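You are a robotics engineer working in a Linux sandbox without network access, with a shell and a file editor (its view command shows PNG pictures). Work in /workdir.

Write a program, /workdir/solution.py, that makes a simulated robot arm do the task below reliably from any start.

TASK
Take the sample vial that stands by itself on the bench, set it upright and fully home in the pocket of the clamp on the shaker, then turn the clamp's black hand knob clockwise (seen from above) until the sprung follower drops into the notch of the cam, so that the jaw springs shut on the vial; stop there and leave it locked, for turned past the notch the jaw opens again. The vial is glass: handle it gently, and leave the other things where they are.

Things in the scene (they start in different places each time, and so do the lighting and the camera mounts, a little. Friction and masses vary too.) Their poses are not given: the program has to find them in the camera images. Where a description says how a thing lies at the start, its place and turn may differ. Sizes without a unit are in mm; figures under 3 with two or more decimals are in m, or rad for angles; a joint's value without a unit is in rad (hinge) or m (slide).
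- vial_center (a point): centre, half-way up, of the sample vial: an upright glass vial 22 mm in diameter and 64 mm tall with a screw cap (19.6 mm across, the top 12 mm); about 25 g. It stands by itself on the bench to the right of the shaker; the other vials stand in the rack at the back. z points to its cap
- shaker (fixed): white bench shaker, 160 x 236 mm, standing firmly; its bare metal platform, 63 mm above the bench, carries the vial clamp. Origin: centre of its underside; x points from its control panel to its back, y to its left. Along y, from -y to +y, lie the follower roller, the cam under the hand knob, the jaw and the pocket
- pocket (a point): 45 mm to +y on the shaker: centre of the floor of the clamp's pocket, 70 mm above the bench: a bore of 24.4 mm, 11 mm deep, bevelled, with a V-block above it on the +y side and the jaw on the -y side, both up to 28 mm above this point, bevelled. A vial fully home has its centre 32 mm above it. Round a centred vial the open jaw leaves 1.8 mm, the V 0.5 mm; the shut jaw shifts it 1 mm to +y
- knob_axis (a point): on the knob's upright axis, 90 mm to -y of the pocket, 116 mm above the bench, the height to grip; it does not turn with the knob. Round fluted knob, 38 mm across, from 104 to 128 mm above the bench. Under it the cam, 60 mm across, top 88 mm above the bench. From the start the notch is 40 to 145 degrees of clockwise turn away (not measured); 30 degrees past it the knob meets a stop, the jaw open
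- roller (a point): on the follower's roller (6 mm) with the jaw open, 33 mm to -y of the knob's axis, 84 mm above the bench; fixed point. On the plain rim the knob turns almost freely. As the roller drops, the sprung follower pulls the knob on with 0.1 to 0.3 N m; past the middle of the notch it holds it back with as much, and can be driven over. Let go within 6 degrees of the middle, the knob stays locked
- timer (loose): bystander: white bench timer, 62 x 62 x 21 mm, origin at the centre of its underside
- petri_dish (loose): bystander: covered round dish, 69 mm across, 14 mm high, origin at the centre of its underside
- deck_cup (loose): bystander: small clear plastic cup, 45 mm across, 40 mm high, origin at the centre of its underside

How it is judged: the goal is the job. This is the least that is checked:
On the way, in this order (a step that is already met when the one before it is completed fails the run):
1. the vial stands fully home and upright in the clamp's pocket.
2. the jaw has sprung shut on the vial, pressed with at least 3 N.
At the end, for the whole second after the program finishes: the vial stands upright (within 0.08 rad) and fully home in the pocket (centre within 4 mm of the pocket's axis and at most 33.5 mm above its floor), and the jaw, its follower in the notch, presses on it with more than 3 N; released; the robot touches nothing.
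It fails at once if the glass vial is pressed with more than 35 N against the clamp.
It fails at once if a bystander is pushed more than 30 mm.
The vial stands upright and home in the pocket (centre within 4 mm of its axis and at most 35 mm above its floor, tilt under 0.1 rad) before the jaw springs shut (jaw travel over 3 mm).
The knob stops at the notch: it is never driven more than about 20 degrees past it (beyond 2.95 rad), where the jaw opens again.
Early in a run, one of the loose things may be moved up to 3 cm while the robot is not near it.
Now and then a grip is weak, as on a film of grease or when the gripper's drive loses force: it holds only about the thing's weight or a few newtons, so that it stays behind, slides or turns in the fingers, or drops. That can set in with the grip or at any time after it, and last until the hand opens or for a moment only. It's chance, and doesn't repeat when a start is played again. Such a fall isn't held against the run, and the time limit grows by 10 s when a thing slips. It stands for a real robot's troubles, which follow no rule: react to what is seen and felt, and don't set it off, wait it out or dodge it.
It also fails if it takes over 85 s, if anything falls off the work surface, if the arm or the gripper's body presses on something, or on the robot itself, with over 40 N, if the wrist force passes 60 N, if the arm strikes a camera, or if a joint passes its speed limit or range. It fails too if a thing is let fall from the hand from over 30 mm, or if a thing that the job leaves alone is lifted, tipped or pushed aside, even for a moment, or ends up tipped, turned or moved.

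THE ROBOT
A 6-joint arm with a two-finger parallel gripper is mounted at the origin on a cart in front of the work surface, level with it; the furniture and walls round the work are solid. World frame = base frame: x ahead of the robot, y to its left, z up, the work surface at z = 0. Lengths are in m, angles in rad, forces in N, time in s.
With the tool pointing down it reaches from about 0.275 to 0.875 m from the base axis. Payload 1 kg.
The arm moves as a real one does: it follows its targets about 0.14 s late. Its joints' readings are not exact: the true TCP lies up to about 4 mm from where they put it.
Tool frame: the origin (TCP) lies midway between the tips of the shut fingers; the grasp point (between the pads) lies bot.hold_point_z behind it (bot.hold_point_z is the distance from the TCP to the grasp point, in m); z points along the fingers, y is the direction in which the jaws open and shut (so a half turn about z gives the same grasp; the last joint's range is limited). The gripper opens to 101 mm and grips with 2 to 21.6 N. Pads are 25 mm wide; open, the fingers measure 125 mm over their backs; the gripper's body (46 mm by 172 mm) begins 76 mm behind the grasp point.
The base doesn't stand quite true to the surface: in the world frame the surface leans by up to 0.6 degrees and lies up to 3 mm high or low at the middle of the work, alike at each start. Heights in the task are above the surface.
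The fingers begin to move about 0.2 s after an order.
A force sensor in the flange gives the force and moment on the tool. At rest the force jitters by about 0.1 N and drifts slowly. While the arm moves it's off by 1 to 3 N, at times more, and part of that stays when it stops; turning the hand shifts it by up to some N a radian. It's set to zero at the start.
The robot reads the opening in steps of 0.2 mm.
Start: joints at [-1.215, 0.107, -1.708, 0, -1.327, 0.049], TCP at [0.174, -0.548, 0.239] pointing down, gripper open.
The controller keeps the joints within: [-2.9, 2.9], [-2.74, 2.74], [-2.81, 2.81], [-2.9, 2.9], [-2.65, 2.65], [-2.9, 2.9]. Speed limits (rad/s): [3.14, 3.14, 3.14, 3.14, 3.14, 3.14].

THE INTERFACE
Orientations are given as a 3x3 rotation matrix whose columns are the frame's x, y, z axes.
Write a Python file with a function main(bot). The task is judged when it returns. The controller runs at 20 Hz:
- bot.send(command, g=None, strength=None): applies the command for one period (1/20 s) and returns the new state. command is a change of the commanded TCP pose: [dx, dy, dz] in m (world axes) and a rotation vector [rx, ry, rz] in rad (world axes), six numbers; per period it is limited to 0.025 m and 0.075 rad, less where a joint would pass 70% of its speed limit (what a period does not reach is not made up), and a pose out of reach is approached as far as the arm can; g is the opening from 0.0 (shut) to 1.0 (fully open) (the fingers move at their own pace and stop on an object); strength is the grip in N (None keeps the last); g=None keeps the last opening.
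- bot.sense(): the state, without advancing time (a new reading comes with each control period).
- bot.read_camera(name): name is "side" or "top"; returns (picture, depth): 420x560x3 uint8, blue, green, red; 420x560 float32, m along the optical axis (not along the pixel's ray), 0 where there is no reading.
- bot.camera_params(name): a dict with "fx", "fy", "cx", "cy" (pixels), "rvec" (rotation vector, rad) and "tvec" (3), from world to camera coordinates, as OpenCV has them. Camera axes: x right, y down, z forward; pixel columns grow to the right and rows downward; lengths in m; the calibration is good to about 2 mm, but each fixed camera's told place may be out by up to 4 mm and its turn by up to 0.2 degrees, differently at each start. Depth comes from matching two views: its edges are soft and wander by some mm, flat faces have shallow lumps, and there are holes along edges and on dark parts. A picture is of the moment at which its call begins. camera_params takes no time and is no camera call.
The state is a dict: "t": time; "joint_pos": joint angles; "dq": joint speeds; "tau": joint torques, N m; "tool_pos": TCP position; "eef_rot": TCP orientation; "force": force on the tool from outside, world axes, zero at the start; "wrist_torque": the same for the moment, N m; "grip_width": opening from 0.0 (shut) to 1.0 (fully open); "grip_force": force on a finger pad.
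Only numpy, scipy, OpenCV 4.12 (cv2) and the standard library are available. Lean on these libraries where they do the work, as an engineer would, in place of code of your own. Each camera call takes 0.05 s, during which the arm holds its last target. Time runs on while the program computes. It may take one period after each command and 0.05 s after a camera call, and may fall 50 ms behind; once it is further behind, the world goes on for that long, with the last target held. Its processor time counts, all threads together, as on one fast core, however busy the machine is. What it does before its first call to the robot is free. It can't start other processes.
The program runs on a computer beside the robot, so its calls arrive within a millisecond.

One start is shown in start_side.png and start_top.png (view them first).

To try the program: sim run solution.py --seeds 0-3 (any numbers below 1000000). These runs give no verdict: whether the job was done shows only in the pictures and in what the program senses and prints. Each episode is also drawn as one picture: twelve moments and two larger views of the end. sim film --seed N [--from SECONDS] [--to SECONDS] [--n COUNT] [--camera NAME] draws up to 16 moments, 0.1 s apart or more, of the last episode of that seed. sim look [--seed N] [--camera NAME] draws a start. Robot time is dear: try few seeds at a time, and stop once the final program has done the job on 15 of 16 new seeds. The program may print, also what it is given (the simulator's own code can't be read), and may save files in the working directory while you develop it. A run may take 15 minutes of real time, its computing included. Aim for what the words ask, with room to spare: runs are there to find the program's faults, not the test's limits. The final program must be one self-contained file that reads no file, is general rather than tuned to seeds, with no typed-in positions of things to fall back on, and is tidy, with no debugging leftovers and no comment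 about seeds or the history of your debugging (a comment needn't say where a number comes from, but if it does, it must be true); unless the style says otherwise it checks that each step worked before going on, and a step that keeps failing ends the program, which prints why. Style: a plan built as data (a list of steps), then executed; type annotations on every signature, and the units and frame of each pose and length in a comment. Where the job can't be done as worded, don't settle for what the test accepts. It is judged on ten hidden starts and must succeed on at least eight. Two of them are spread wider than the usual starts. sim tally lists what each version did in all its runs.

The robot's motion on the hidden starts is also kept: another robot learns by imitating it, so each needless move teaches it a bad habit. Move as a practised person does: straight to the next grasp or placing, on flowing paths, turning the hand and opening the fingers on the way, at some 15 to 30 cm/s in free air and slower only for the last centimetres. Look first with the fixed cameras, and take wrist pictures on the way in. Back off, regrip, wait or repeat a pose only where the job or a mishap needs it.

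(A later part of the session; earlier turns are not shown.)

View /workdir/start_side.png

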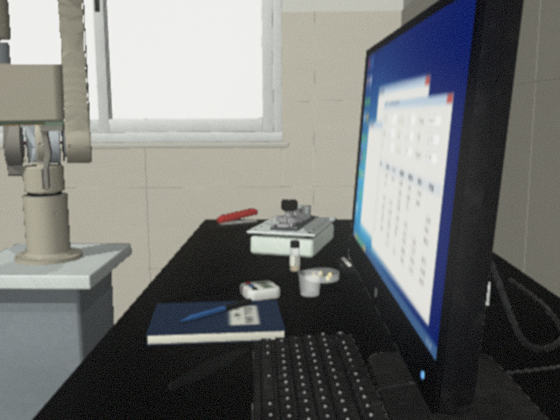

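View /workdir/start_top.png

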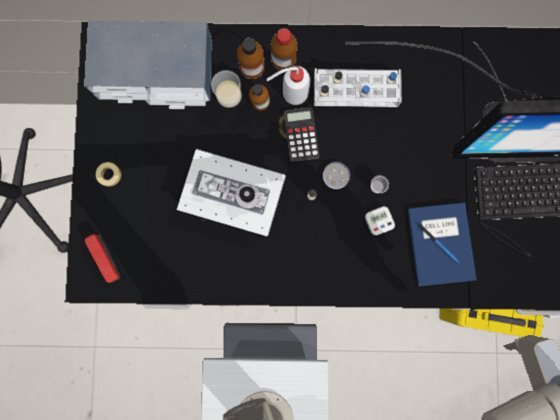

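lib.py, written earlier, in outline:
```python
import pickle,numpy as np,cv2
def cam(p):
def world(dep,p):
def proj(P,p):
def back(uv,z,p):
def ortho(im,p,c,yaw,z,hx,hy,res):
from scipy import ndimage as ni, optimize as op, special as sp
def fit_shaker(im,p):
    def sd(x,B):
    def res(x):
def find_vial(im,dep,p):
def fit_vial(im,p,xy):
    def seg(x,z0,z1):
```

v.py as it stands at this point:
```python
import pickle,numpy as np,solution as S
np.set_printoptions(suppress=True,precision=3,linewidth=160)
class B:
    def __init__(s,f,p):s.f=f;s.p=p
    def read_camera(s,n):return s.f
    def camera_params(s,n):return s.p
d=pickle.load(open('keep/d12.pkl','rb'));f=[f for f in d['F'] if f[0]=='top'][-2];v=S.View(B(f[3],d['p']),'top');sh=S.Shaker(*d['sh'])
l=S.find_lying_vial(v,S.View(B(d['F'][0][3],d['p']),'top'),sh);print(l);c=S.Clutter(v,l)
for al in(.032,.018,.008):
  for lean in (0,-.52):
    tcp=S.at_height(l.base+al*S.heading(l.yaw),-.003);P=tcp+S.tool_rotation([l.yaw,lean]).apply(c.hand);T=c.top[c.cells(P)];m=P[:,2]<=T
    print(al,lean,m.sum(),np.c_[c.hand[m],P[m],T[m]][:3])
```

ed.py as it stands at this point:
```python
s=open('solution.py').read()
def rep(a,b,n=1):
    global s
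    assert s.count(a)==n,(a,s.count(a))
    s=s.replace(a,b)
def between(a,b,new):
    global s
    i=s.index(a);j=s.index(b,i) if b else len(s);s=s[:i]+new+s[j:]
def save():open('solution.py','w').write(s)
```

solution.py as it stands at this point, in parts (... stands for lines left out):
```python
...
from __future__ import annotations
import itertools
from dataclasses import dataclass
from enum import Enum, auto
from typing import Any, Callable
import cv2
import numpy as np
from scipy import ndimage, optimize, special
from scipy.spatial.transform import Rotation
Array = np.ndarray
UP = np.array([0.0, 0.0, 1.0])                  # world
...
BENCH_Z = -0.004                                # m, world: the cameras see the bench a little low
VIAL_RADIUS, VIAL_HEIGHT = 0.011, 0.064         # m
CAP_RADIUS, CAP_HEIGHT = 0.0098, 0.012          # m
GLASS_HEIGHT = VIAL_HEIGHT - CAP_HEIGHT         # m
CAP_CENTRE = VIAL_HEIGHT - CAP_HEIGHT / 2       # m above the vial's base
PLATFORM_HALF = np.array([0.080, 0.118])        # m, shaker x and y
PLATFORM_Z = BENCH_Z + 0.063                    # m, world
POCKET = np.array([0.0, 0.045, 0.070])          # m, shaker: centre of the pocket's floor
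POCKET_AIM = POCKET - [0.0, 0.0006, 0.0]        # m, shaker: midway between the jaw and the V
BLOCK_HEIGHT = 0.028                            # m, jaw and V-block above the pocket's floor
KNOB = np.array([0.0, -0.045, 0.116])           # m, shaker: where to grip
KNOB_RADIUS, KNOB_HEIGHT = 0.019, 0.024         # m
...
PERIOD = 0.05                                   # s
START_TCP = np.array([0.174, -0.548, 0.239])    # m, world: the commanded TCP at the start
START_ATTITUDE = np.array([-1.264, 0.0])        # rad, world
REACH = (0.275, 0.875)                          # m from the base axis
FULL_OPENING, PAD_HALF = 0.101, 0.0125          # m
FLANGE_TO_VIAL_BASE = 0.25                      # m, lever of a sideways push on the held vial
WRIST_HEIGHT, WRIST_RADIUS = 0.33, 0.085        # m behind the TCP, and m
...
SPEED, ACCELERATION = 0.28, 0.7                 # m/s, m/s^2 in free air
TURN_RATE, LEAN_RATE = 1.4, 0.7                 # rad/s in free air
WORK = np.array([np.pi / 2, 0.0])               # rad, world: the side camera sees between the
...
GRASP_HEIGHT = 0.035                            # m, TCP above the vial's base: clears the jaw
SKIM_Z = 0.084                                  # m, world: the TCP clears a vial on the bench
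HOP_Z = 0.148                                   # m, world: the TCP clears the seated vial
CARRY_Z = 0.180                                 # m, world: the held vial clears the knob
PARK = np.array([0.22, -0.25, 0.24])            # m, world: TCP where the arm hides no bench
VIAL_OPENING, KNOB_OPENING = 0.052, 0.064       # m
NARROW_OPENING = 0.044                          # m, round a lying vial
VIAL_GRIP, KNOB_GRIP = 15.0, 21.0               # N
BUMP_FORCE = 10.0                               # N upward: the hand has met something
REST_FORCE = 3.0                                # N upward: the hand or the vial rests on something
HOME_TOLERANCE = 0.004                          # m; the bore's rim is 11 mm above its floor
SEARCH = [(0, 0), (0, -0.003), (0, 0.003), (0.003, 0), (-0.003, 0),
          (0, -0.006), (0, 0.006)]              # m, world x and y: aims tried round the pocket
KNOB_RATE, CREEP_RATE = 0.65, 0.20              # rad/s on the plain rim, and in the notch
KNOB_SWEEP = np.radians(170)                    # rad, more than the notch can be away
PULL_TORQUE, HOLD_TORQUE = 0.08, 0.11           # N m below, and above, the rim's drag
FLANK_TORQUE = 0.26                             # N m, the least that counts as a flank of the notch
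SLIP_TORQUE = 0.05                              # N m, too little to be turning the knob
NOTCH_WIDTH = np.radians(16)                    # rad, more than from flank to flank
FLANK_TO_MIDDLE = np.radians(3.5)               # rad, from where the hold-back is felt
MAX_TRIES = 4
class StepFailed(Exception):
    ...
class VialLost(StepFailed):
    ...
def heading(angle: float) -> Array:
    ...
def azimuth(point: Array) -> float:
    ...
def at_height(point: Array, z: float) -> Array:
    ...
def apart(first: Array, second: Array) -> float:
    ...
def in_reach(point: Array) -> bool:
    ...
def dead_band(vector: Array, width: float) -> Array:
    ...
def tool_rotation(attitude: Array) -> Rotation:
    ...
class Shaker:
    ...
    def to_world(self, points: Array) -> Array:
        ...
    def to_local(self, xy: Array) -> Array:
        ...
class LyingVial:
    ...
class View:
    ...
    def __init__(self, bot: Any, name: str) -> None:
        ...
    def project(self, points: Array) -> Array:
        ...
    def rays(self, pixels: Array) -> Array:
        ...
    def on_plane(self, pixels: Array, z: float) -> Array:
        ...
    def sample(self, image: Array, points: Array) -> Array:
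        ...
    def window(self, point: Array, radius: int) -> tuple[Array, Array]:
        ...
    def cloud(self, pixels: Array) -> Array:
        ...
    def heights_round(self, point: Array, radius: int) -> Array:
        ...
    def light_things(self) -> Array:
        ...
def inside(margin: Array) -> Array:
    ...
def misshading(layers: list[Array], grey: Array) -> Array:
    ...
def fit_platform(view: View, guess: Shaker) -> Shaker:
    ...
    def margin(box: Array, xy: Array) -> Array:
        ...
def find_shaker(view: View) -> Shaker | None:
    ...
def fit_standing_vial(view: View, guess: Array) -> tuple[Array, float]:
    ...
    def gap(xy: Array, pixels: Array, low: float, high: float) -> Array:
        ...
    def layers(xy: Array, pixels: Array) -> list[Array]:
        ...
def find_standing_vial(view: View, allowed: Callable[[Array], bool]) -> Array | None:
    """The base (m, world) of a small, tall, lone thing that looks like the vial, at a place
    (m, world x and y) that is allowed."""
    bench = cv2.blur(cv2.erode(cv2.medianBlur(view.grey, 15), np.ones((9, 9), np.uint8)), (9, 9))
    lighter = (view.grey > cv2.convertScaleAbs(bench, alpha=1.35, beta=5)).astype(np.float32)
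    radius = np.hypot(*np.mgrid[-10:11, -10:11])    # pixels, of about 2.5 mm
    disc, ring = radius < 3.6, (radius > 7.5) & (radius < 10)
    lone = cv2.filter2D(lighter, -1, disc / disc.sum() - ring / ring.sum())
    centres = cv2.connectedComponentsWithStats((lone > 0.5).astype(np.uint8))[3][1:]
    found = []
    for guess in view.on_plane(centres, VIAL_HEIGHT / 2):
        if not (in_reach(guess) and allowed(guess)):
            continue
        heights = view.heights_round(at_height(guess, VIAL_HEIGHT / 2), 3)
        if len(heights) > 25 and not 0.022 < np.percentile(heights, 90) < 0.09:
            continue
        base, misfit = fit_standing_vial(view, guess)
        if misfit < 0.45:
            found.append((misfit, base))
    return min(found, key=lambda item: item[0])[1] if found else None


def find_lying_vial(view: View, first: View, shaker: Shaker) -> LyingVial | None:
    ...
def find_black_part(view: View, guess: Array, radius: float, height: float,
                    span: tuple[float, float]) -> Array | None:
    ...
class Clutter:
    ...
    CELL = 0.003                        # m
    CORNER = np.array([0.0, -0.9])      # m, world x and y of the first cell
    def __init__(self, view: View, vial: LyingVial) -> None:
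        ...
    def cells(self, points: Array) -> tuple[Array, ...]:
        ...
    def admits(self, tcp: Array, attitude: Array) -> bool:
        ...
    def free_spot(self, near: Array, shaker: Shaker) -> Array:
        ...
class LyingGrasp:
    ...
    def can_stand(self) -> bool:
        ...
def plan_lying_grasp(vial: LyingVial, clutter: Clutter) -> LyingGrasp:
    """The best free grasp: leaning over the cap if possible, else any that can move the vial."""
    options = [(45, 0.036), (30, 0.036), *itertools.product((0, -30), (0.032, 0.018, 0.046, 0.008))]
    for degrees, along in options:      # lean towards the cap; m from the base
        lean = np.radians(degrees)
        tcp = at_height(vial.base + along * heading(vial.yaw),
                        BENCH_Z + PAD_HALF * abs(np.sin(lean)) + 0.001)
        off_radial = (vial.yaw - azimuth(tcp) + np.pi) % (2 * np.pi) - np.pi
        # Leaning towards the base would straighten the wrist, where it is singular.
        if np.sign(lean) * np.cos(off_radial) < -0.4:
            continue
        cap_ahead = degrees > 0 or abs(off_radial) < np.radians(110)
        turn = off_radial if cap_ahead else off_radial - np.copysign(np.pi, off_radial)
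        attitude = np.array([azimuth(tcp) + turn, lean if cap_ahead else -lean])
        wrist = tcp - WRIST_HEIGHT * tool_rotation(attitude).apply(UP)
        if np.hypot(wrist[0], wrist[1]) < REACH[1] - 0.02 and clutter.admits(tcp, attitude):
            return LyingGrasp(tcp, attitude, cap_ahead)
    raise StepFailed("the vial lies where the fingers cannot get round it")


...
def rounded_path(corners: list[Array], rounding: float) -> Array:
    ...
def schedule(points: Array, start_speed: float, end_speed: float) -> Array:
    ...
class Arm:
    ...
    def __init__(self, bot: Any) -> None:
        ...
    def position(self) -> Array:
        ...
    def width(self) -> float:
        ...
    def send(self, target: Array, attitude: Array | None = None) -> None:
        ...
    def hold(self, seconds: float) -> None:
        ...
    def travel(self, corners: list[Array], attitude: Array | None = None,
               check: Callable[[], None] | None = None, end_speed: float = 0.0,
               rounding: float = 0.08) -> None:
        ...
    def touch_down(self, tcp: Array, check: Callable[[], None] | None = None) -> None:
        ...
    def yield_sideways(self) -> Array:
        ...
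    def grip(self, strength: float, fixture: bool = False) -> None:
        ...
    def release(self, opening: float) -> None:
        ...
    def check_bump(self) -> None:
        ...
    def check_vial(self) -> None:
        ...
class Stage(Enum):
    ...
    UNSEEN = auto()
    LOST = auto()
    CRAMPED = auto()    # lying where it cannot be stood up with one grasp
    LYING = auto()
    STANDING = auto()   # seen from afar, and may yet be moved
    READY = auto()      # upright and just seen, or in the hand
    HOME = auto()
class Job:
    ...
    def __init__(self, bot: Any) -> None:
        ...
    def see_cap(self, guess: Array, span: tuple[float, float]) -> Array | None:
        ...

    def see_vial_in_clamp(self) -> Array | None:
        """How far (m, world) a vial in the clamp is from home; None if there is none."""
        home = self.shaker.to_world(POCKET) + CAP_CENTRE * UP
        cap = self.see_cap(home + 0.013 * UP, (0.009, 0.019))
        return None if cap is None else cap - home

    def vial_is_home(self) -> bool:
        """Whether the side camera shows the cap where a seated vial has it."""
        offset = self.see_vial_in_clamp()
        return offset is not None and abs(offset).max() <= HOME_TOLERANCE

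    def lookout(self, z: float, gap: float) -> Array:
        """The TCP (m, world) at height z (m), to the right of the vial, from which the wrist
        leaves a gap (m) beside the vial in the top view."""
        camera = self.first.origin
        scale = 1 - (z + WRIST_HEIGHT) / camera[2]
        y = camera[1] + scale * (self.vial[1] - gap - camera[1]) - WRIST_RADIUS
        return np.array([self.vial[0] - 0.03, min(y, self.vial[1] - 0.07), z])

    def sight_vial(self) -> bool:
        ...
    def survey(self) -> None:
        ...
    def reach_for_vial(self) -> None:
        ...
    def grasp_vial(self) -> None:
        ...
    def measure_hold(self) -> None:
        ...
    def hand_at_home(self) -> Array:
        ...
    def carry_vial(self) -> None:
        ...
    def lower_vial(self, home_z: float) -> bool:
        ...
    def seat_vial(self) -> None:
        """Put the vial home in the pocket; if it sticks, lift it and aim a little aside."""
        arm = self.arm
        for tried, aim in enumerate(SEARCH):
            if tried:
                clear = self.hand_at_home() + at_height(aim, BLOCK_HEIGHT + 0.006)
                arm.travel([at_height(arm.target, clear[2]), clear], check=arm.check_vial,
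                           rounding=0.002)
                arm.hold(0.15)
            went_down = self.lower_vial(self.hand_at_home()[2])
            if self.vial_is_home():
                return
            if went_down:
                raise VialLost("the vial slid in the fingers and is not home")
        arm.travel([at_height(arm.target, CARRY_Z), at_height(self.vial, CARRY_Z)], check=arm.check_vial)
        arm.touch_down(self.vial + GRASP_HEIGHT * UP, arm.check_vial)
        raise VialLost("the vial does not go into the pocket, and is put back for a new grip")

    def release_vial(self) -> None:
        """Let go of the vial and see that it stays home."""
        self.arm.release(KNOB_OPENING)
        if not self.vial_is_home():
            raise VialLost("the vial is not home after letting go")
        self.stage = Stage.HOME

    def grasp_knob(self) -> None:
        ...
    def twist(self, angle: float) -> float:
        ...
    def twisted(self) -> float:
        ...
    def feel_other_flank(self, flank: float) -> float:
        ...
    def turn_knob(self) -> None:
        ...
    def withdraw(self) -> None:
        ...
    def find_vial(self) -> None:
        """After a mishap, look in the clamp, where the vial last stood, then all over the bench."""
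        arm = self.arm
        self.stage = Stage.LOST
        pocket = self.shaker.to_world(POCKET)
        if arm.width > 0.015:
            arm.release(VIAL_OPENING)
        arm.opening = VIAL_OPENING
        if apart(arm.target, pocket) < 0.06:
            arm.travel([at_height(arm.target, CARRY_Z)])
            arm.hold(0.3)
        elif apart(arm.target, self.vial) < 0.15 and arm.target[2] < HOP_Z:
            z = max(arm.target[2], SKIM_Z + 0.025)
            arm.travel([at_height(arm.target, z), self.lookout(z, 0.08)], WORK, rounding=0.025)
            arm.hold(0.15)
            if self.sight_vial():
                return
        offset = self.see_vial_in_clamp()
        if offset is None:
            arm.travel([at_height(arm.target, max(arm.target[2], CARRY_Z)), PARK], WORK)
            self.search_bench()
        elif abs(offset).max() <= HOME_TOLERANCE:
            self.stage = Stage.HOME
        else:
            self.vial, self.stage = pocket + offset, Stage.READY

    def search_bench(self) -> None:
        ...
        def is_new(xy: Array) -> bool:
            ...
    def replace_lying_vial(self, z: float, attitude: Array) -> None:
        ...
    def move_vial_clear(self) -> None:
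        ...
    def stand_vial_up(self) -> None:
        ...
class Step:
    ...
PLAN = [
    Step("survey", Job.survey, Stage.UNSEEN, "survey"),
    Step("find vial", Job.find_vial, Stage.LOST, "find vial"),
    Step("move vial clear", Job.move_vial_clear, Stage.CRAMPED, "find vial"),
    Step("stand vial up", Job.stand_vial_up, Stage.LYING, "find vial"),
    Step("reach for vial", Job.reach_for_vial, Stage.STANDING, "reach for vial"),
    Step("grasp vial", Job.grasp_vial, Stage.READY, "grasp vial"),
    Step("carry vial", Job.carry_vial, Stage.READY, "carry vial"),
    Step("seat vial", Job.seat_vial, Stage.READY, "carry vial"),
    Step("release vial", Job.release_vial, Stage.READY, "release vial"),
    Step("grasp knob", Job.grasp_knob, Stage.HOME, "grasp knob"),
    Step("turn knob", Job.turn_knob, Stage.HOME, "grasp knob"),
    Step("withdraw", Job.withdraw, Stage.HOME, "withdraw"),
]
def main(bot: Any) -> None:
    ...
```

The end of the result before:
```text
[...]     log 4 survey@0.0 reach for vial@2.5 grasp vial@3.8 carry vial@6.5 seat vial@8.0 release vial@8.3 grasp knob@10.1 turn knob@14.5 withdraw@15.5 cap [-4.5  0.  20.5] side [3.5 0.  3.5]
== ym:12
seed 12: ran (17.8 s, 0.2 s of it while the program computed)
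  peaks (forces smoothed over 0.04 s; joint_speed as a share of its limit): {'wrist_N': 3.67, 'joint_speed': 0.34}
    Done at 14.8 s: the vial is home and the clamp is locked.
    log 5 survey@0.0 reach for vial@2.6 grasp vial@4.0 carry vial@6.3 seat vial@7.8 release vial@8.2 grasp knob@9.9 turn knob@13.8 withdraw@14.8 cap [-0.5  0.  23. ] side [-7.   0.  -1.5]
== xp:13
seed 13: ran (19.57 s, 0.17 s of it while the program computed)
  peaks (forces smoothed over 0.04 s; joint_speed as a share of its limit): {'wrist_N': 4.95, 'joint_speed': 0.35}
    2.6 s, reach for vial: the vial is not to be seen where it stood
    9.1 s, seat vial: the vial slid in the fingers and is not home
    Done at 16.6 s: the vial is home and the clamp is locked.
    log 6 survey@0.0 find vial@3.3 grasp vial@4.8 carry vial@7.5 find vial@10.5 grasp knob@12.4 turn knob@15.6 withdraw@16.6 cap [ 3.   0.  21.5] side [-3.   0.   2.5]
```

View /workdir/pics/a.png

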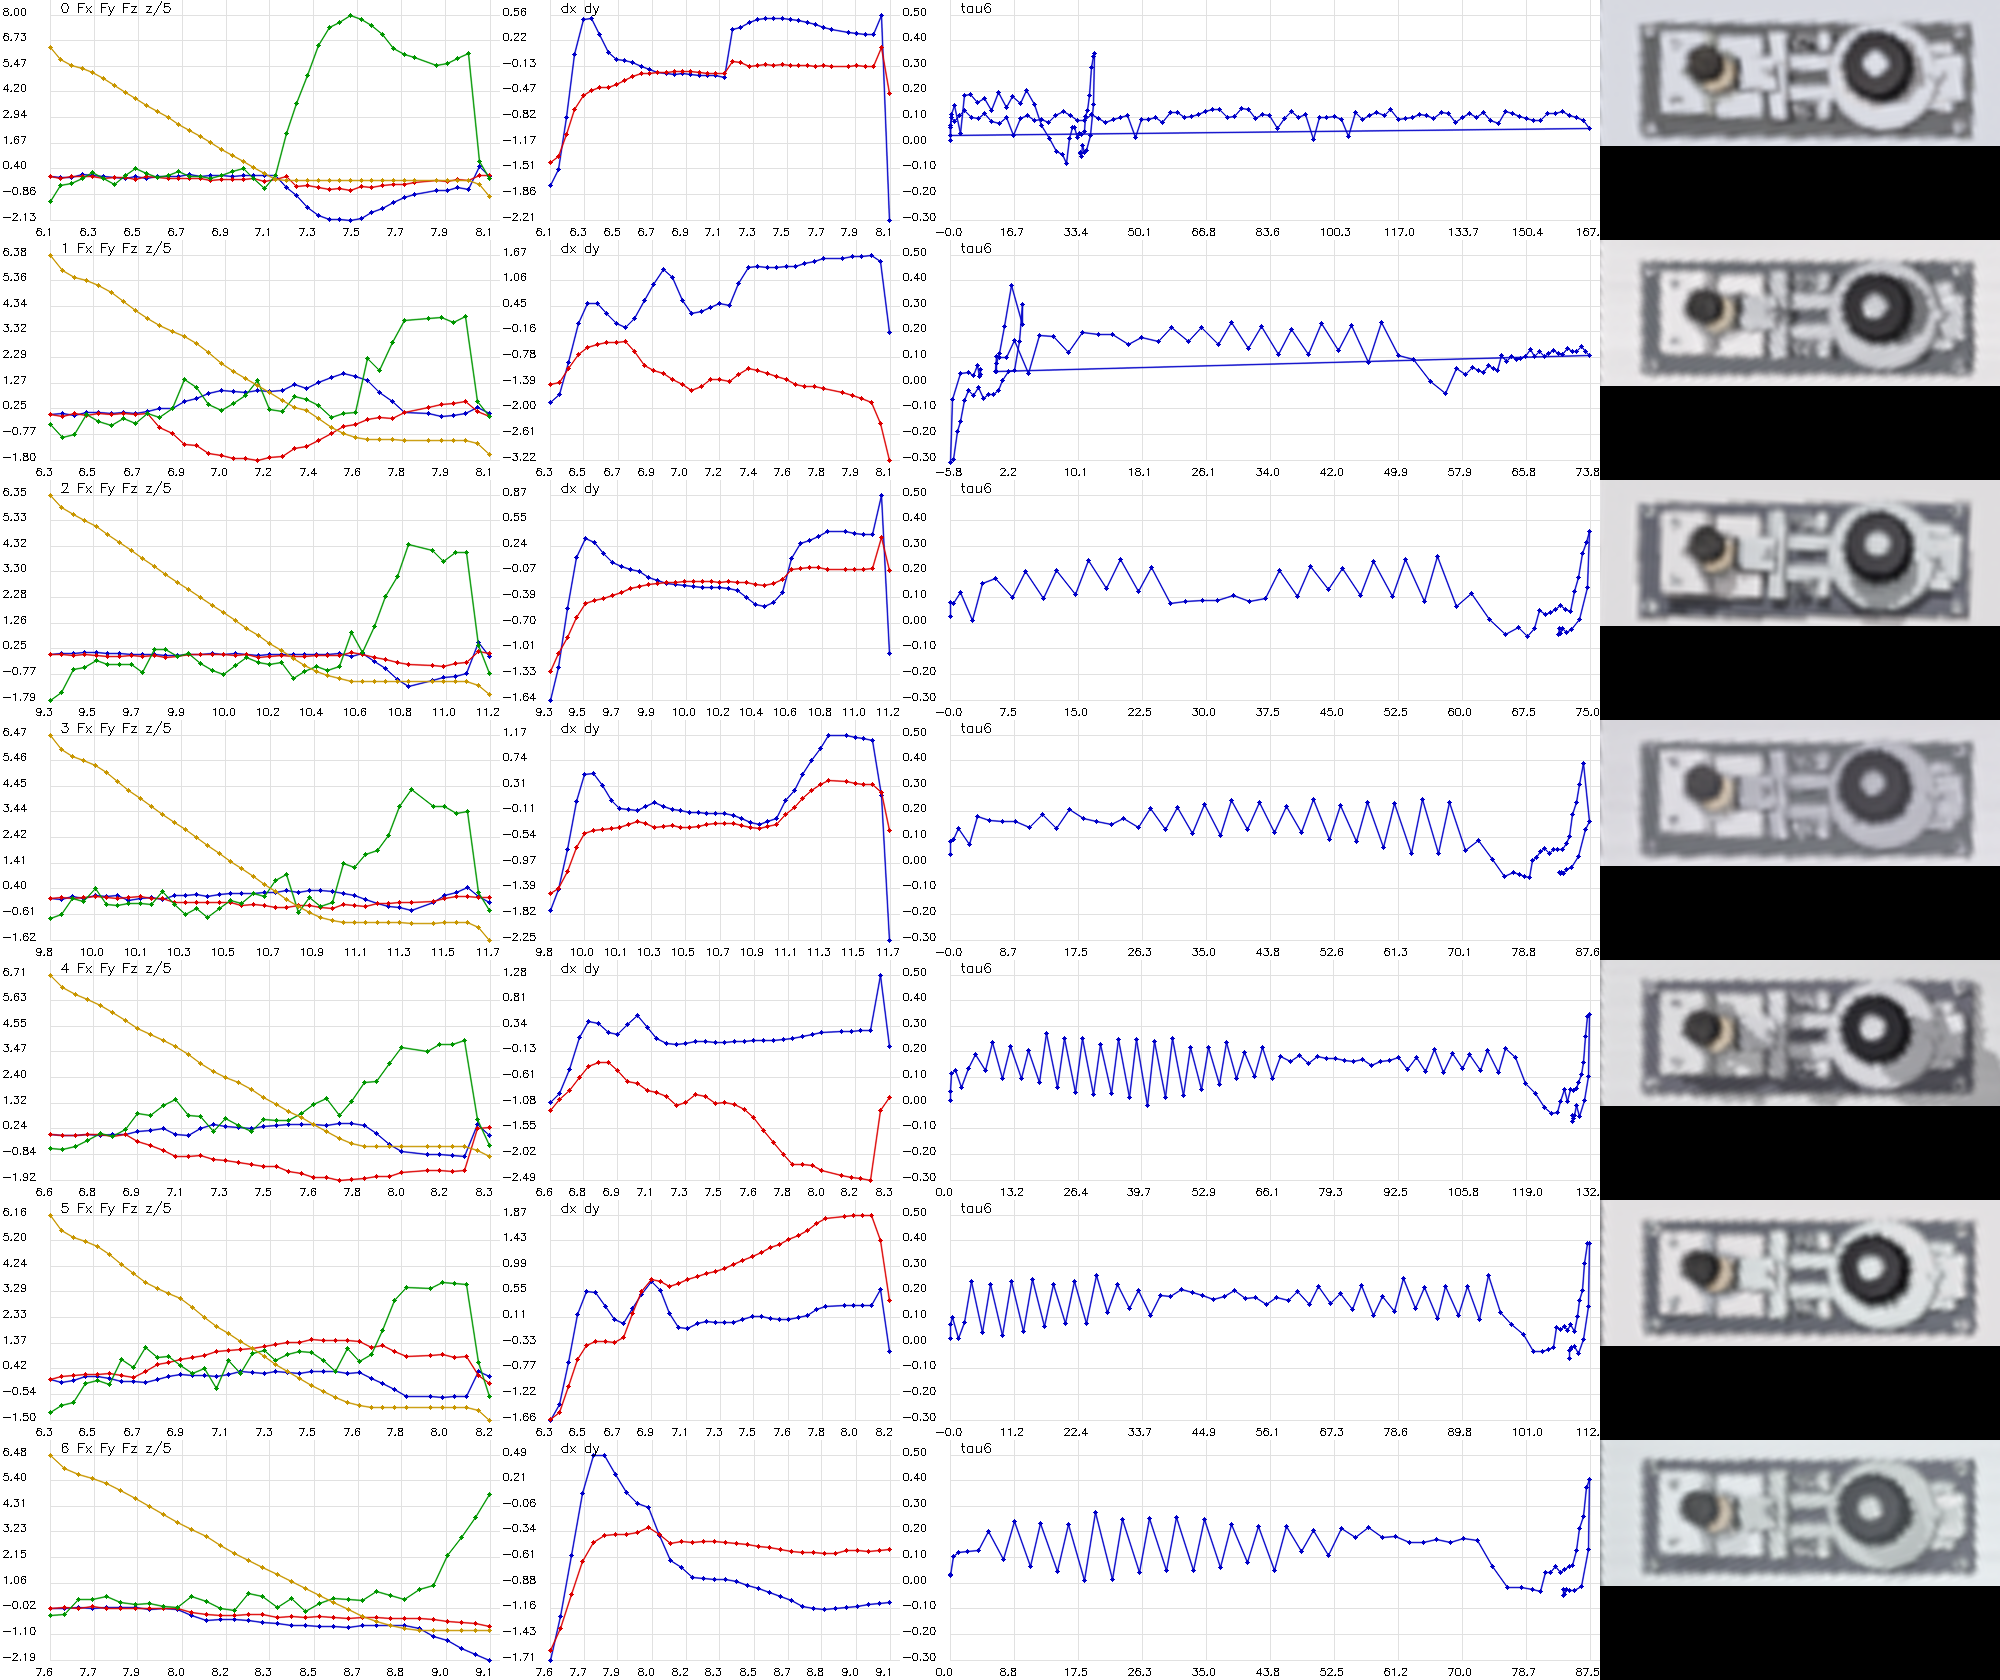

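```bash
cd /workdir; cat > v.py <<'E'
from lib import *
import solution as S
np.set_printoptions(suppress=True,precision=4,linewidth=160)
class B:
    def __init__(s,f,p):s.f=f;s.p=p
    def read_camera(s,n):return s.f
    def camera_params(s,n):return s.p
def crop(d,f,c):
    X,Z=np.meshgrid(np.arange(-.05,.05,.00025),np.arange(.045,-.06,-.00025))
    uv=proj(c+d['side']+np.stack([X,0*X,Z],-1),d['ps']).astype(np.float32)
    im=cv2.remap(cv2.GaussianBlur(f[3][0],(3,3),.5),uv[...,0],uv[...,1],cv2.INTER_CUBIC);im=np.clip(im*(130/np.median(im)),0,255).astype(np.uint8)
    cv2.drawMarker(im,(200,180),(0,0,255),0,12);return im
rows=[]
for k in range(7):
    d=pickle.load(open(f'logs/r{k}.pkl','rb'));sh=S.Shaker(*d['sh']);F=[f for f in d['F'] if f[0]=='side'];home=sh.to_world(S.POCKET)+[0,0,.058]
    print(k,[(f[1],S.find_black_part(S.View(B(f[3],d['ps']),'side'),home+d['side'],.0098,.012,(.009,.019))) for f in F if f[1] in('seat vial','release vial')],[round(s['grip_width']*101,1) for s in d['L'] if s['tag']=='carry vial'][::8])
    if k in(0,1):
        c=[f for f in F if f[1]=='carry vial'][-1]
        rows.append(np.hstack([crop(d,F[0],sh.to_world(S.KNOB)),crop(d,c,c[2]['tool_pos']+d['cap'])]+[crop(d,f,home) for f in F[-2:]]))
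d=pickle.load(open('logs/r6.pkl','rb'));o=[]
for f in [f for f in d['F'] if f[0]=='top'][:3]:
    u,v=proj(d['v'],d['p']).astype(int);o.append(cv2.resize(f[3][0][v-40:v+40,u-30:u+50],(400,400)))
rows.append(np.hstack(o+[o[0]*0]));cv2.imwrite('pics/a.png',np.vstack(rows))
E
python3 v.py
```

View /workdir/pics/a.png

```text
0 [('seat vial', array([0.001, 0.   , 0.   ])), ('release vial', array([0.0005, 0.    , 0.0005]))] [20.8, 20.8, 20.8, 20.8, 20.8, 20.8]
1 [('seat vial', array([0.002 , 0.    , 0.0005])), ('release vial', array([-0.0015,  0.    ,  0.001 ]))] [20.8, 20.8, 20.8, 20.8, 20.8, 20.8, 20.8]
2 [('seat vial', array([0.0005, 0.    , 0.0005])), ('release vial', array([-0.0005,  0.    ,  0.0005]))] [20.8, 9.3, 20.5, 20.5, 20.5, 20.5]
3 [('seat vial', array([0.0005, 0.    , 0.    ])), ('release vial', array([0.0005, 0.    , 0.0005]))] [20.5, 25.2, 20.5, 20.5, 20.5, 20.5, 20.5, 20.5, 20.5]
4 [('seat vial', array([0.0005, 0.    , 0.002 ])), ('release vial', array([0.0005, 0.    , 0.001 ]))] [20.8, 20.8, 20.5, 20.5, 20.5, 20.5, 20.5]
5 [('seat vial', array([0.0015, 0.    , 0.0005])), ('release vial', array([0.0005, 0.    , 0.0005]))] [20.8, 20.8, 20.8, 20.8, 20.8, 20.8]
6 [('seat vial', array([0.0045, 0.    , 0.0005]))] [20.5, 20.5, 20.5, 20.5, 20.5, 20.5, 20.5]
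```

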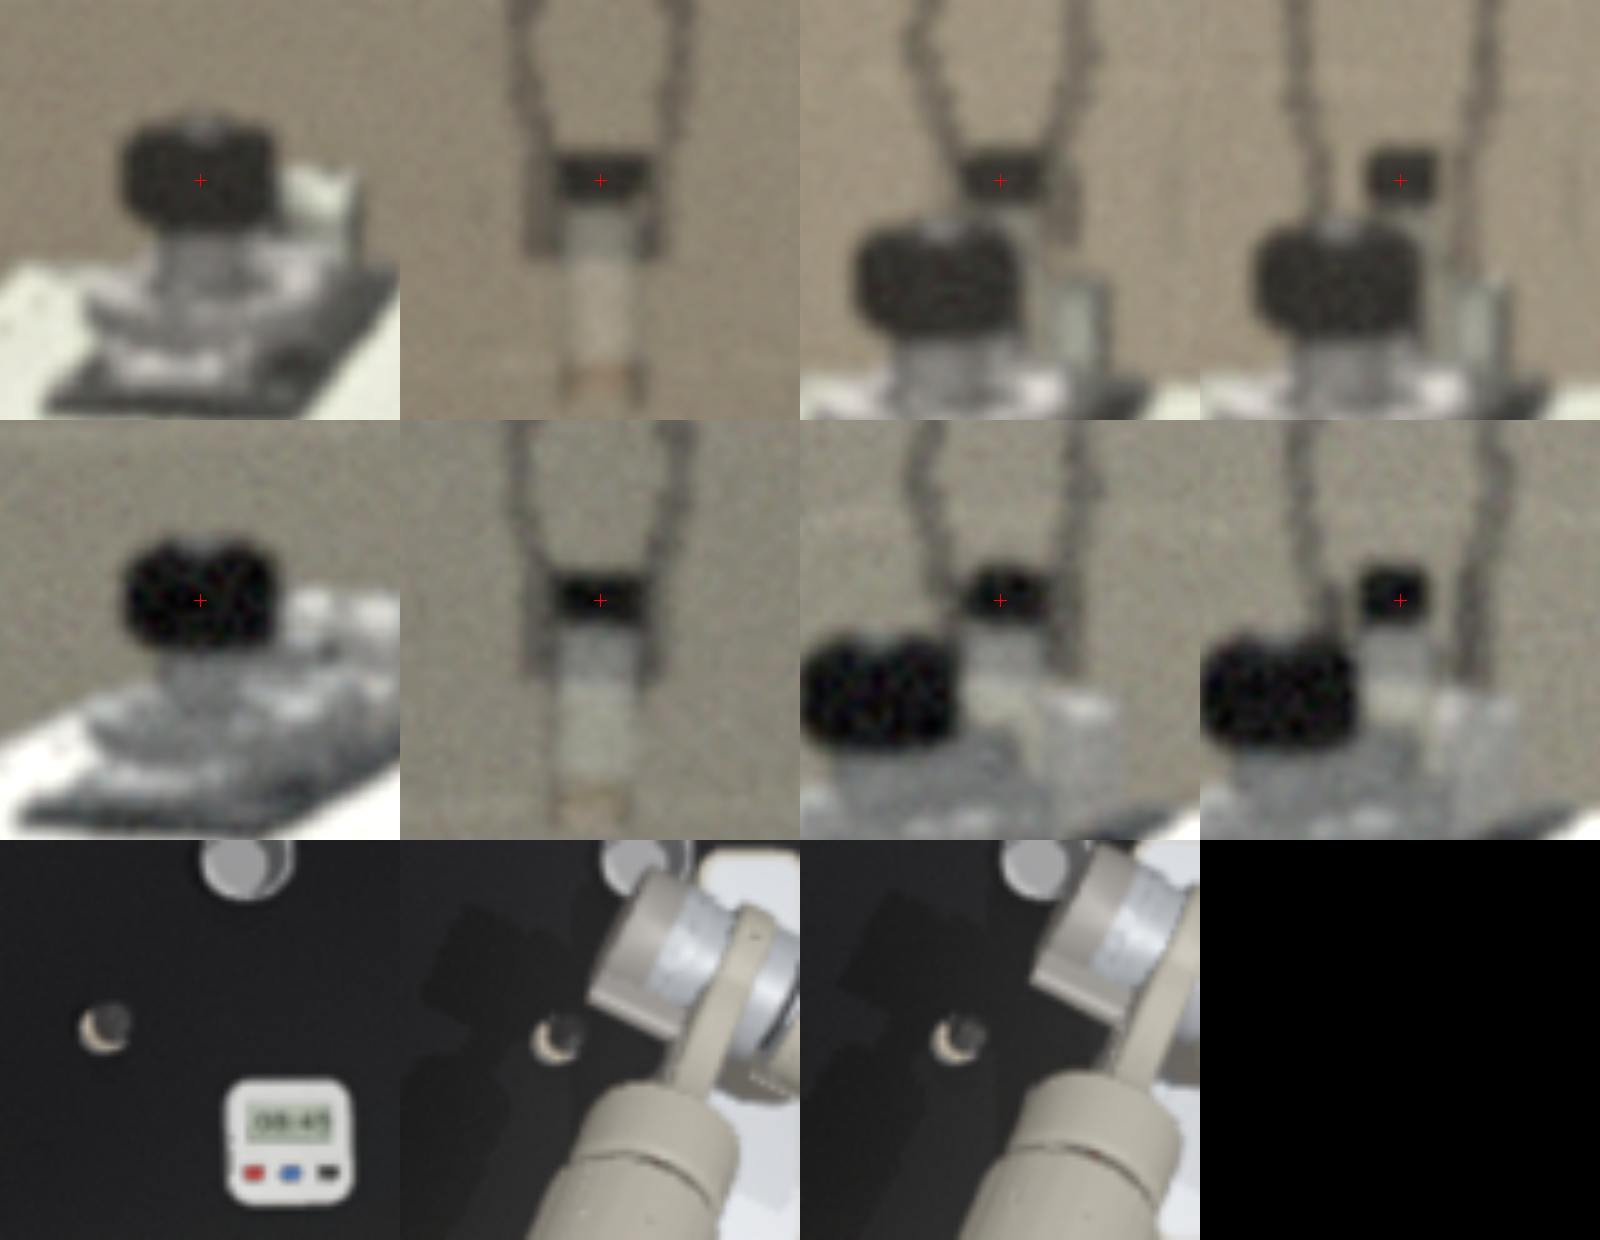

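```bash
cd /workdir; for i in 0 1 2 3 4 5 6; do cp logs/r$i.pkl keep/e$i.pkl; done; python3 - <<'E'
from ed import *
rep("(lone > 0.5)","(lone > 0.27)")
rep("""        base, misfit = fit_standing_vial(view, guess)
""","""        base, misfit = fit_standing_vial(view, guess)
        if apart(base, guess) > 0.002:      # in shadow, the guess misses the cap
            base, misfit = fit_standing_vial(view, base[:2])
""")
rep("(0.032, 0.018, 0.046, 0.008)","(0.032, 0.018, 0.046, 0.008, 0.001)")
rep("""            if self.vial_is_home():
                return
            if went_down:""","""            offset = self.see_vial_in_clamp()
            if offset is not None and abs(offset[2]) <= HOME_TOLERANCE:
                return
            if went_down:""")
between("    def vial_is_home","    def lookout","")
rep("""        if not self.vial_is_home():
            raise""","""        offset = self.see_vial_in_clamp()
        if offset is None or abs(offset).max() > HOME_TOLERANCE:
            raise""")
save()
E
cat > off3.py <<'E'
import pickle,glob,time,numpy as np,solution as S
np.set_printoptions(suppress=True,precision=4,linewidth=200)
class B:
    def __init__(s,f,p):s.f=f;s.p=p
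    def read_camera(s,n):return s.f
    def camera_params(s,n):return s.p
of=S.fit_standing_vial;log=[]
def f(v,g):
    r=of(v,g);log.append((tuple((r[0][:2]*1e3).round(1).tolist()),round(float(r[1]),2)));return r
S.fit_standing_vial=f
for fn in sorted(glob.glob('keep/*.pkl')):
    d=pickle.load(open(fn,'rb'));F=[x for x in d['F'] if x[0]=='top'];out=[]
    v0=S.find_standing_vial(S.View(B(F[0][3],d['p']),'top'),lambda xy:xy[1]<d['sh'][0][1]);out.append(list(log));log.clear()
    t=time.process_time();S.find_standing_vial(S.View(B(F[1][3],d['p']),'top'),lambda xy:S.apart(xy,v0)<.05);out.append(list(log));log.clear()
    print(fn,*out,round(time.process_time()-t,3),(d['v'][:2]*1e3).round(1))
E
OMP_NUM_THREADS=1 OPENBLAS_NUM_THREADS=1 python3 off3.py
```

```text
keep/d0.pkl [((838.0, 112.3), 0.79), ((835.0, 112.0), 0.87), ((766.3, -80.8), 0.59), ((766.9, -81.2), 0.66), ((679.0, -66.5), 0.97), ((679.5, -66.7), 0.92), ((720.0, -482.3), 0.73), ((721.7, -481.5), 0.83), ((632.0, -536.0), 0.82), ((632.5, -533.8), 0.79), ((596.4, -533.5), 0.92), ((599.2, -535.1), 0.89), ((554.7, -104.7), 0.19), ((554.7, -104.7), 0.19), ((547.1, -525.6), 0.88), ((544.9, -524.9), 0.89), ((438.8, -435.3), 0.95), ((437.3, -434.9), 0.94), ((513.5, -632.6), 0.87), ((506.8, -631.3), 0.86), ((509.8, -569.4), 0.92), ((509.3, -567.9), 0.96), ((494.7, -443.4), 0.89), ((494.6, -443.3), 0.91), ((430.9, -251.6), 0.79), ((430.0, -253.0), 0.93), ((464.9, -391.8), 0.91), ((465.0, -391.3), 0.9), ((274.9, -627.0), 0.73), ((274.8, -629.0), 0.77)] [((577.6, -114.9), 0.22), ((577.7, -114.9), 0.22)] 0.043 [ 577.6 -114.9]
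keep/d1.pkl [((843.7, 107.2), 0.8), ((840.0, 106.5), 0.88), ((639.8, -553.0), 0.82), ((639.2, -552.4), 0.9), ((527.9, -231.5), 0.17), ((527.9, -231.5), 0.17), ((478.8, -291.4), 0.89), ((478.2, -292.7), 0.9), ((278.9, -618.2), 0.68), ((278.6, -620.8), 0.73)] [((527.9, -231.5), 0.18), ((527.9, -231.5), 0.18)] 0.036 [ 527.9 -231.5]
keep/d10.pkl [((843.2, 107.6), 0.82), ((841.7, 108.6), 0.86), ((642.3, -561.7), 0.84), ((639.9, -560.5), 0.86), ((639.4, -552.9), 0.86), ((639.4, -552.8), 0.88), ((639.4, -552.2), 0.79), ((639.4, -552.9), 0.87), ((593.0, 131.3), 0.8), ((599.8, 133.5), 0.85), ((542.7, -179.1), 0.27), ((542.7, -179.2), 0.27), ((455.9, -449.0), 0.8), ((453.8, -451.4), 0.94), ((499.3, -452.2), 0.88), ((499.3, -451.3), 0.93), ((468.3, -400.6), 0.89), ((469.3, -399.9), 0.87), ((276.4, -493.5), 0.69), ((274.8, -491.3), 0.76), ((277.0, -639.5), 0.76), ((277.3, -637.8), 0.82)] [((542.7, -179.2), 0.28), ((542.8, -179.2), 0.28)] 0.04 [ 542.7 -179.2]
keep/d11.pkl [((843.9, 109.7), 0.82), ((842.6, 110.1), 0.86), ((737.2, -81.9), 0.91), ((736.6, -82.2), 0.87), ((639.0, -547.8), 0.79), ((638.8, -547.8), 0.84), ((598.2, -534.1), 0.9), ((599.4, -525.5), 0.88), ((610.6, -538.4), 0.89), ((610.2, -541.6), 0.86), ((444.3, -438.9), 0.95), ((443.7, -437.0), 0.95), ((542.2, -109.3), 0.25), ((542.2, -109.3), 0.25), ((523.6, -674.3), 0.9), ((521.1, -676.3), 0.95), ((533.7, -554.7), 0.92), ((533.4, -554.8), 0.92), ((470.3, -396.5), 0.9), ((470.5, -395.9), 0.88), ((436.0, -449.2), 0.95), ((434.4, -447.2), 0.94), ((432.5, -449.5), 0.95), ((434.1, -447.9), 0.94), ((280.3, -637.6), 0.67), ((280.4, -637.8), 0.73)] [((542.4, -109.2), 0.21), ((542.4, -109.2), 0.21)] 0.051 [ 542.4 -109.2]
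keep/d12.pkl [((843.7, 107.2), 0.8), ((840.0, 106.5), 0.88), ((639.8, -553.0), 0.82), ((639.2, -552.4), 0.9), ((527.9, -231.5), 0.17), ((527.9, -231.5), 0.17), ((478.8, -291.4), 0.89), ((478.2, -292.7), 0.9), ((278.9, -618.2), 0.68), ((278.6, -620.8), 0.73)] [((527.9, -231.5), 0.18), ((527.9, -231.5), 0.17)] 0.036 [ 527.9 -231.5]
keep/d2.pkl [((830.2, 26.5), 0.82), ((830.8, 26.8), 0.8), ((588.9, -68.0), 0.19), ((588.9, -68.0), 0.19), ((278.5, -631.5), 0.73), ((278.4, -632.9), 0.74)] [((609.9, -76.1), 0.21), ((609.9, -76.1), 0.2)] 0.05 [609.9 -76.1]
keep/d3.pkl [((844.9, 108.7), 0.8), ((843.0, 108.5), 0.88), ((620.9, -530.5), 0.78), ((620.8, -528.7), 0.85), ((493.3, -86.1), 0.28), ((493.3, -86.1), 0.28), ((278.0, -625.7), 0.72), ((277.9, -627.1), 0.77)] [((508.3, -75.7), 0.27), ((508.3, -75.7), 0.27)] 0.049 [508.3 -75.7]
keep/d4.pkl [((840.5, 107.4), 0.81), ((838.8, 107.7), 0.86), ((429.7, -103.8), 0.3), ((429.7, -103.8), 0.3)] [((430.0, -103.9), 0.31), ((429.9, -103.9), 0.3)] 0.055 [ 430.  -103.9]
keep/d5.pkl [((836.8, 107.8), 0.82), ((835.6, 108.1), 0.86), ((718.0, -489.1), 0.66), ((718.9, -487.4), 0.86), ((629.3, -540.2), 0.83), ((629.3, -540.2), 0.83), ((436.8, -435.7), 0.94), ((437.2, -434.1), 0.94), ((508.2, -102.1), 0.25), ((508.2, -102.1), 0.25), ((272.1, -628.7), 0.71), ((271.8, -631.7), 0.75)] [((508.2, -102.0), 0.25), ((508.2, -102.0), 0.25)] 0.051 [ 508.2 -102. ]
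keep/d6.pkl [((830.2, 26.5), 0.82), ((830.8, 26.8), 0.8), ((588.9, -68.0), 0.19), ((588.9, -68.0), 0.19), ((278.5, -631.5), 0.73), ((278.4, -632.9), 0.74)] [((609.9, -76.1), 0.2), ((609.9, -76.1), 0.2)] 0.049 [609.9 -76.1]
keep/d7.pkl [((840.5, 107.4), 0.81), ((838.8, 107.7), 0.86), ((429.7, -103.8), 0.3), ((429.7, -103.8), 0.3)] [((430.0, -103.9), 0.3), ((430.0, -103.9), 0.29)] 0.049 [ 430.  -103.9]
keep/d8.pkl [((836.8, 107.8), 0.82), ((835.6, 108.1), 0.86), ((718.0, -489.1), 0.66), ((718.9, -487.4), 0.86), ((629.3, -540.2), 0.83), ((629.3, -540.2), 0.83), ((436.8, -435.7), 0.94), ((437.2, -434.1), 0.94), ((508.2, -102.1), 0.25), ((508.2, -102.1), 0.25), ((272.1, -628.7), 0.71), ((271.8, -631.7), 0.75)] [((508.2, -102.0), 0.24), ((508.2, -102.0), 0.24)] 0.051 [ 508.2 -102. ]
keep/d9.pkl [((844.9, 108.7), 0.8), ((843.0, 108.5), 0.88), ((620.9, -530.5), 0.78), ((620.8, -528.7), 0.85), ((493.3, -86.1), 0.28), ((493.3, -86.1), 0.28), ((278.0, -625.7), 0.72), ((277.9, -627.1), 0.77)] [((508.3, -75.7), 0.27), ((508.3, -75.7), 0.27)] 0.038 [508.3 -75.7]
keep/e0.pkl [((840.7, 106.7), 0.82), ((839.2, 106.8), 0.87), ((831.3, 28.0), 0.87), ((831.6, 28.2), 0.84), ((723.9, -485.1), 0.64), ((725.5, -482.3), 0.85), ((548.9, -141.9), 0.24), ((548.9, -141.9), 0.24), ((304.9, 11.7), 0.97), ((304.8, 11.9), 0.97)] [((564.7, -138.9), 0.25), ((564.7, -138.9), 0.25)] 0.054 [ 564.7 -138.9]
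keep/e1.pkl [((843.7, 107.2), 0.8), ((840.0, 106.5), 0.88), ((639.8, -553.0), 0.82), ((639.2, -552.4), 0.9), ((527.9, -231.5), 0.17), ((527.9, -231.5), 0.17), ((478.8, -291.4), 0.89), ((478.2, -292.7), 0.9), ((278.9, -618.2), 0.68), ((278.6, -620.8), 0.73)] [((527.9, -231.5), 0.18), ((527.9, -231.5), 0.18)] 0.039 [ 527.9 -231.5]
keep/e2.pkl [((582.9, -64.6), 0.24), ((582.9, -64.7), 0.24)] [((601.4, -56.8), 0.22), ((601.4, -56.8), 0.22)] 0.041 [606.8 -57.2]
keep/e3.pkl [((841.0, 108.8), 0.8), ((837.4, 107.7), 0.89), ((732.7, -59.0), 0.75), ((731.4, -62.8), 0.8), ((634.9, -540.1), 0.81), ((634.7, -538.8), 0.81), ((599.2, -533.6), 0.9), ((605.0, -536.8), 0.87), ((526.1, -226.8), 0.2), ((526.1, -226.8), 0.2), ((449.8, -284.2), 0.84), ((450.7, -287.0), 0.93), ((274.4, -641.4), 0.69), ((274.2, -641.6), 0.75)] [((526.3, -226.8), 0.17), ((526.3, -226.8), 0.17)] 0.051 [ 535.4 -246.5]
keep/e4.pkl [((833.4, 106.4), 0.78), ((830.6, 105.3), 0.86), ((630.5, -546.2), 0.79), ((630.1, -545.8), 0.83), ((570.1, -267.0), 0.24), ((570.1, -267.0), 0.24)] [((570.1, -267.0), 0.24), ((570.1, -267.0), 0.24)] 0.046 [ 570.1 -267. ]
keep/e5.pkl [((842.0, 109.4), 0.81), ((840.1, 109.4), 0.87), ((734.7, -81.4), 0.91), ((734.4, -81.9), 0.86), ((632.1, -551.1), 0.8), ((630.8, -551.6), 0.9), ((598.2, -534.0), 0.86), ((600.8, -536.8), 0.87), ((589.2, -98.4), 0.27), ((589.2, -98.4), 0.27), ((540.4, -530.3), 0.88), ((539.9, -530.0), 0.87), ((488.9, -272.9), 0.84), ((488.3, -274.2), 0.92), ((529.4, -552.5), 0.83), ((529.0, -551.8), 0.87), ((532.3, -607.7), 0.97), ((532.1, -604.5), 0.97), ((533.8, -640.5), 0.87), ((534.6, -645.4), 0.87), ((495.8, -447.1), 0.88), ((495.7, -447.6), 0.91), ((466.0, -395.3), 0.89), ((466.2, -394.6), 0.88), ((272.3, -638.2), 0.75), ((271.7, -643.5), 0.79)] [((576.3, -89.2), 0.22), ((576.3, -89.2), 0.22)] 0.054 [576.3 -89.2]
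keep/e6.pkl [((843.4, 107.4), 0.8), ((839.8, 106.9), 0.87), ((770.8, -69.8), 0.7), ((770.1, -70.2), 0.67), ((719.0, -111.1), 0.87), ((719.1, -112.4), 0.96), ((638.9, -553.7), 0.77), ((638.0, -558.1), 0.81), ((597.4, -549.7), 0.74), ((597.6, -549.7), 0.85), ((453.9, -448.4), 0.94), ((453.5, -451.1), 0.96), ((535.2, -606.8), 0.97), ((535.4, -605.9), 0.96), ((531.4, -555.8), 0.94), ((532.9, -555.6), 0.91), ((513.9, -605.6), 0.9), ((508.7, -603.0), 0.93), ((515.4, -638.9), 0.86), ((508.4, -635.6), 0.83), ((499.0, -449.6), 0.88), ((498.9, -449.2), 0.91), ((503.2, -190.8), 0.26), ((503.2, -190.8), 0.26), ((469.1, -397.8), 0.9), ((469.3, -397.3), 0.88), ((436.6, -277.9), 0.86), ((434.2, -280.9), 0.94), ((280.1, -619.6), 0.74), ((280.1, -621.0), 0.76)] [((490.7, -209.2), 0.66), ((490.7, -209.2), 0.65)] 0.056 [ 497. -218.]
```

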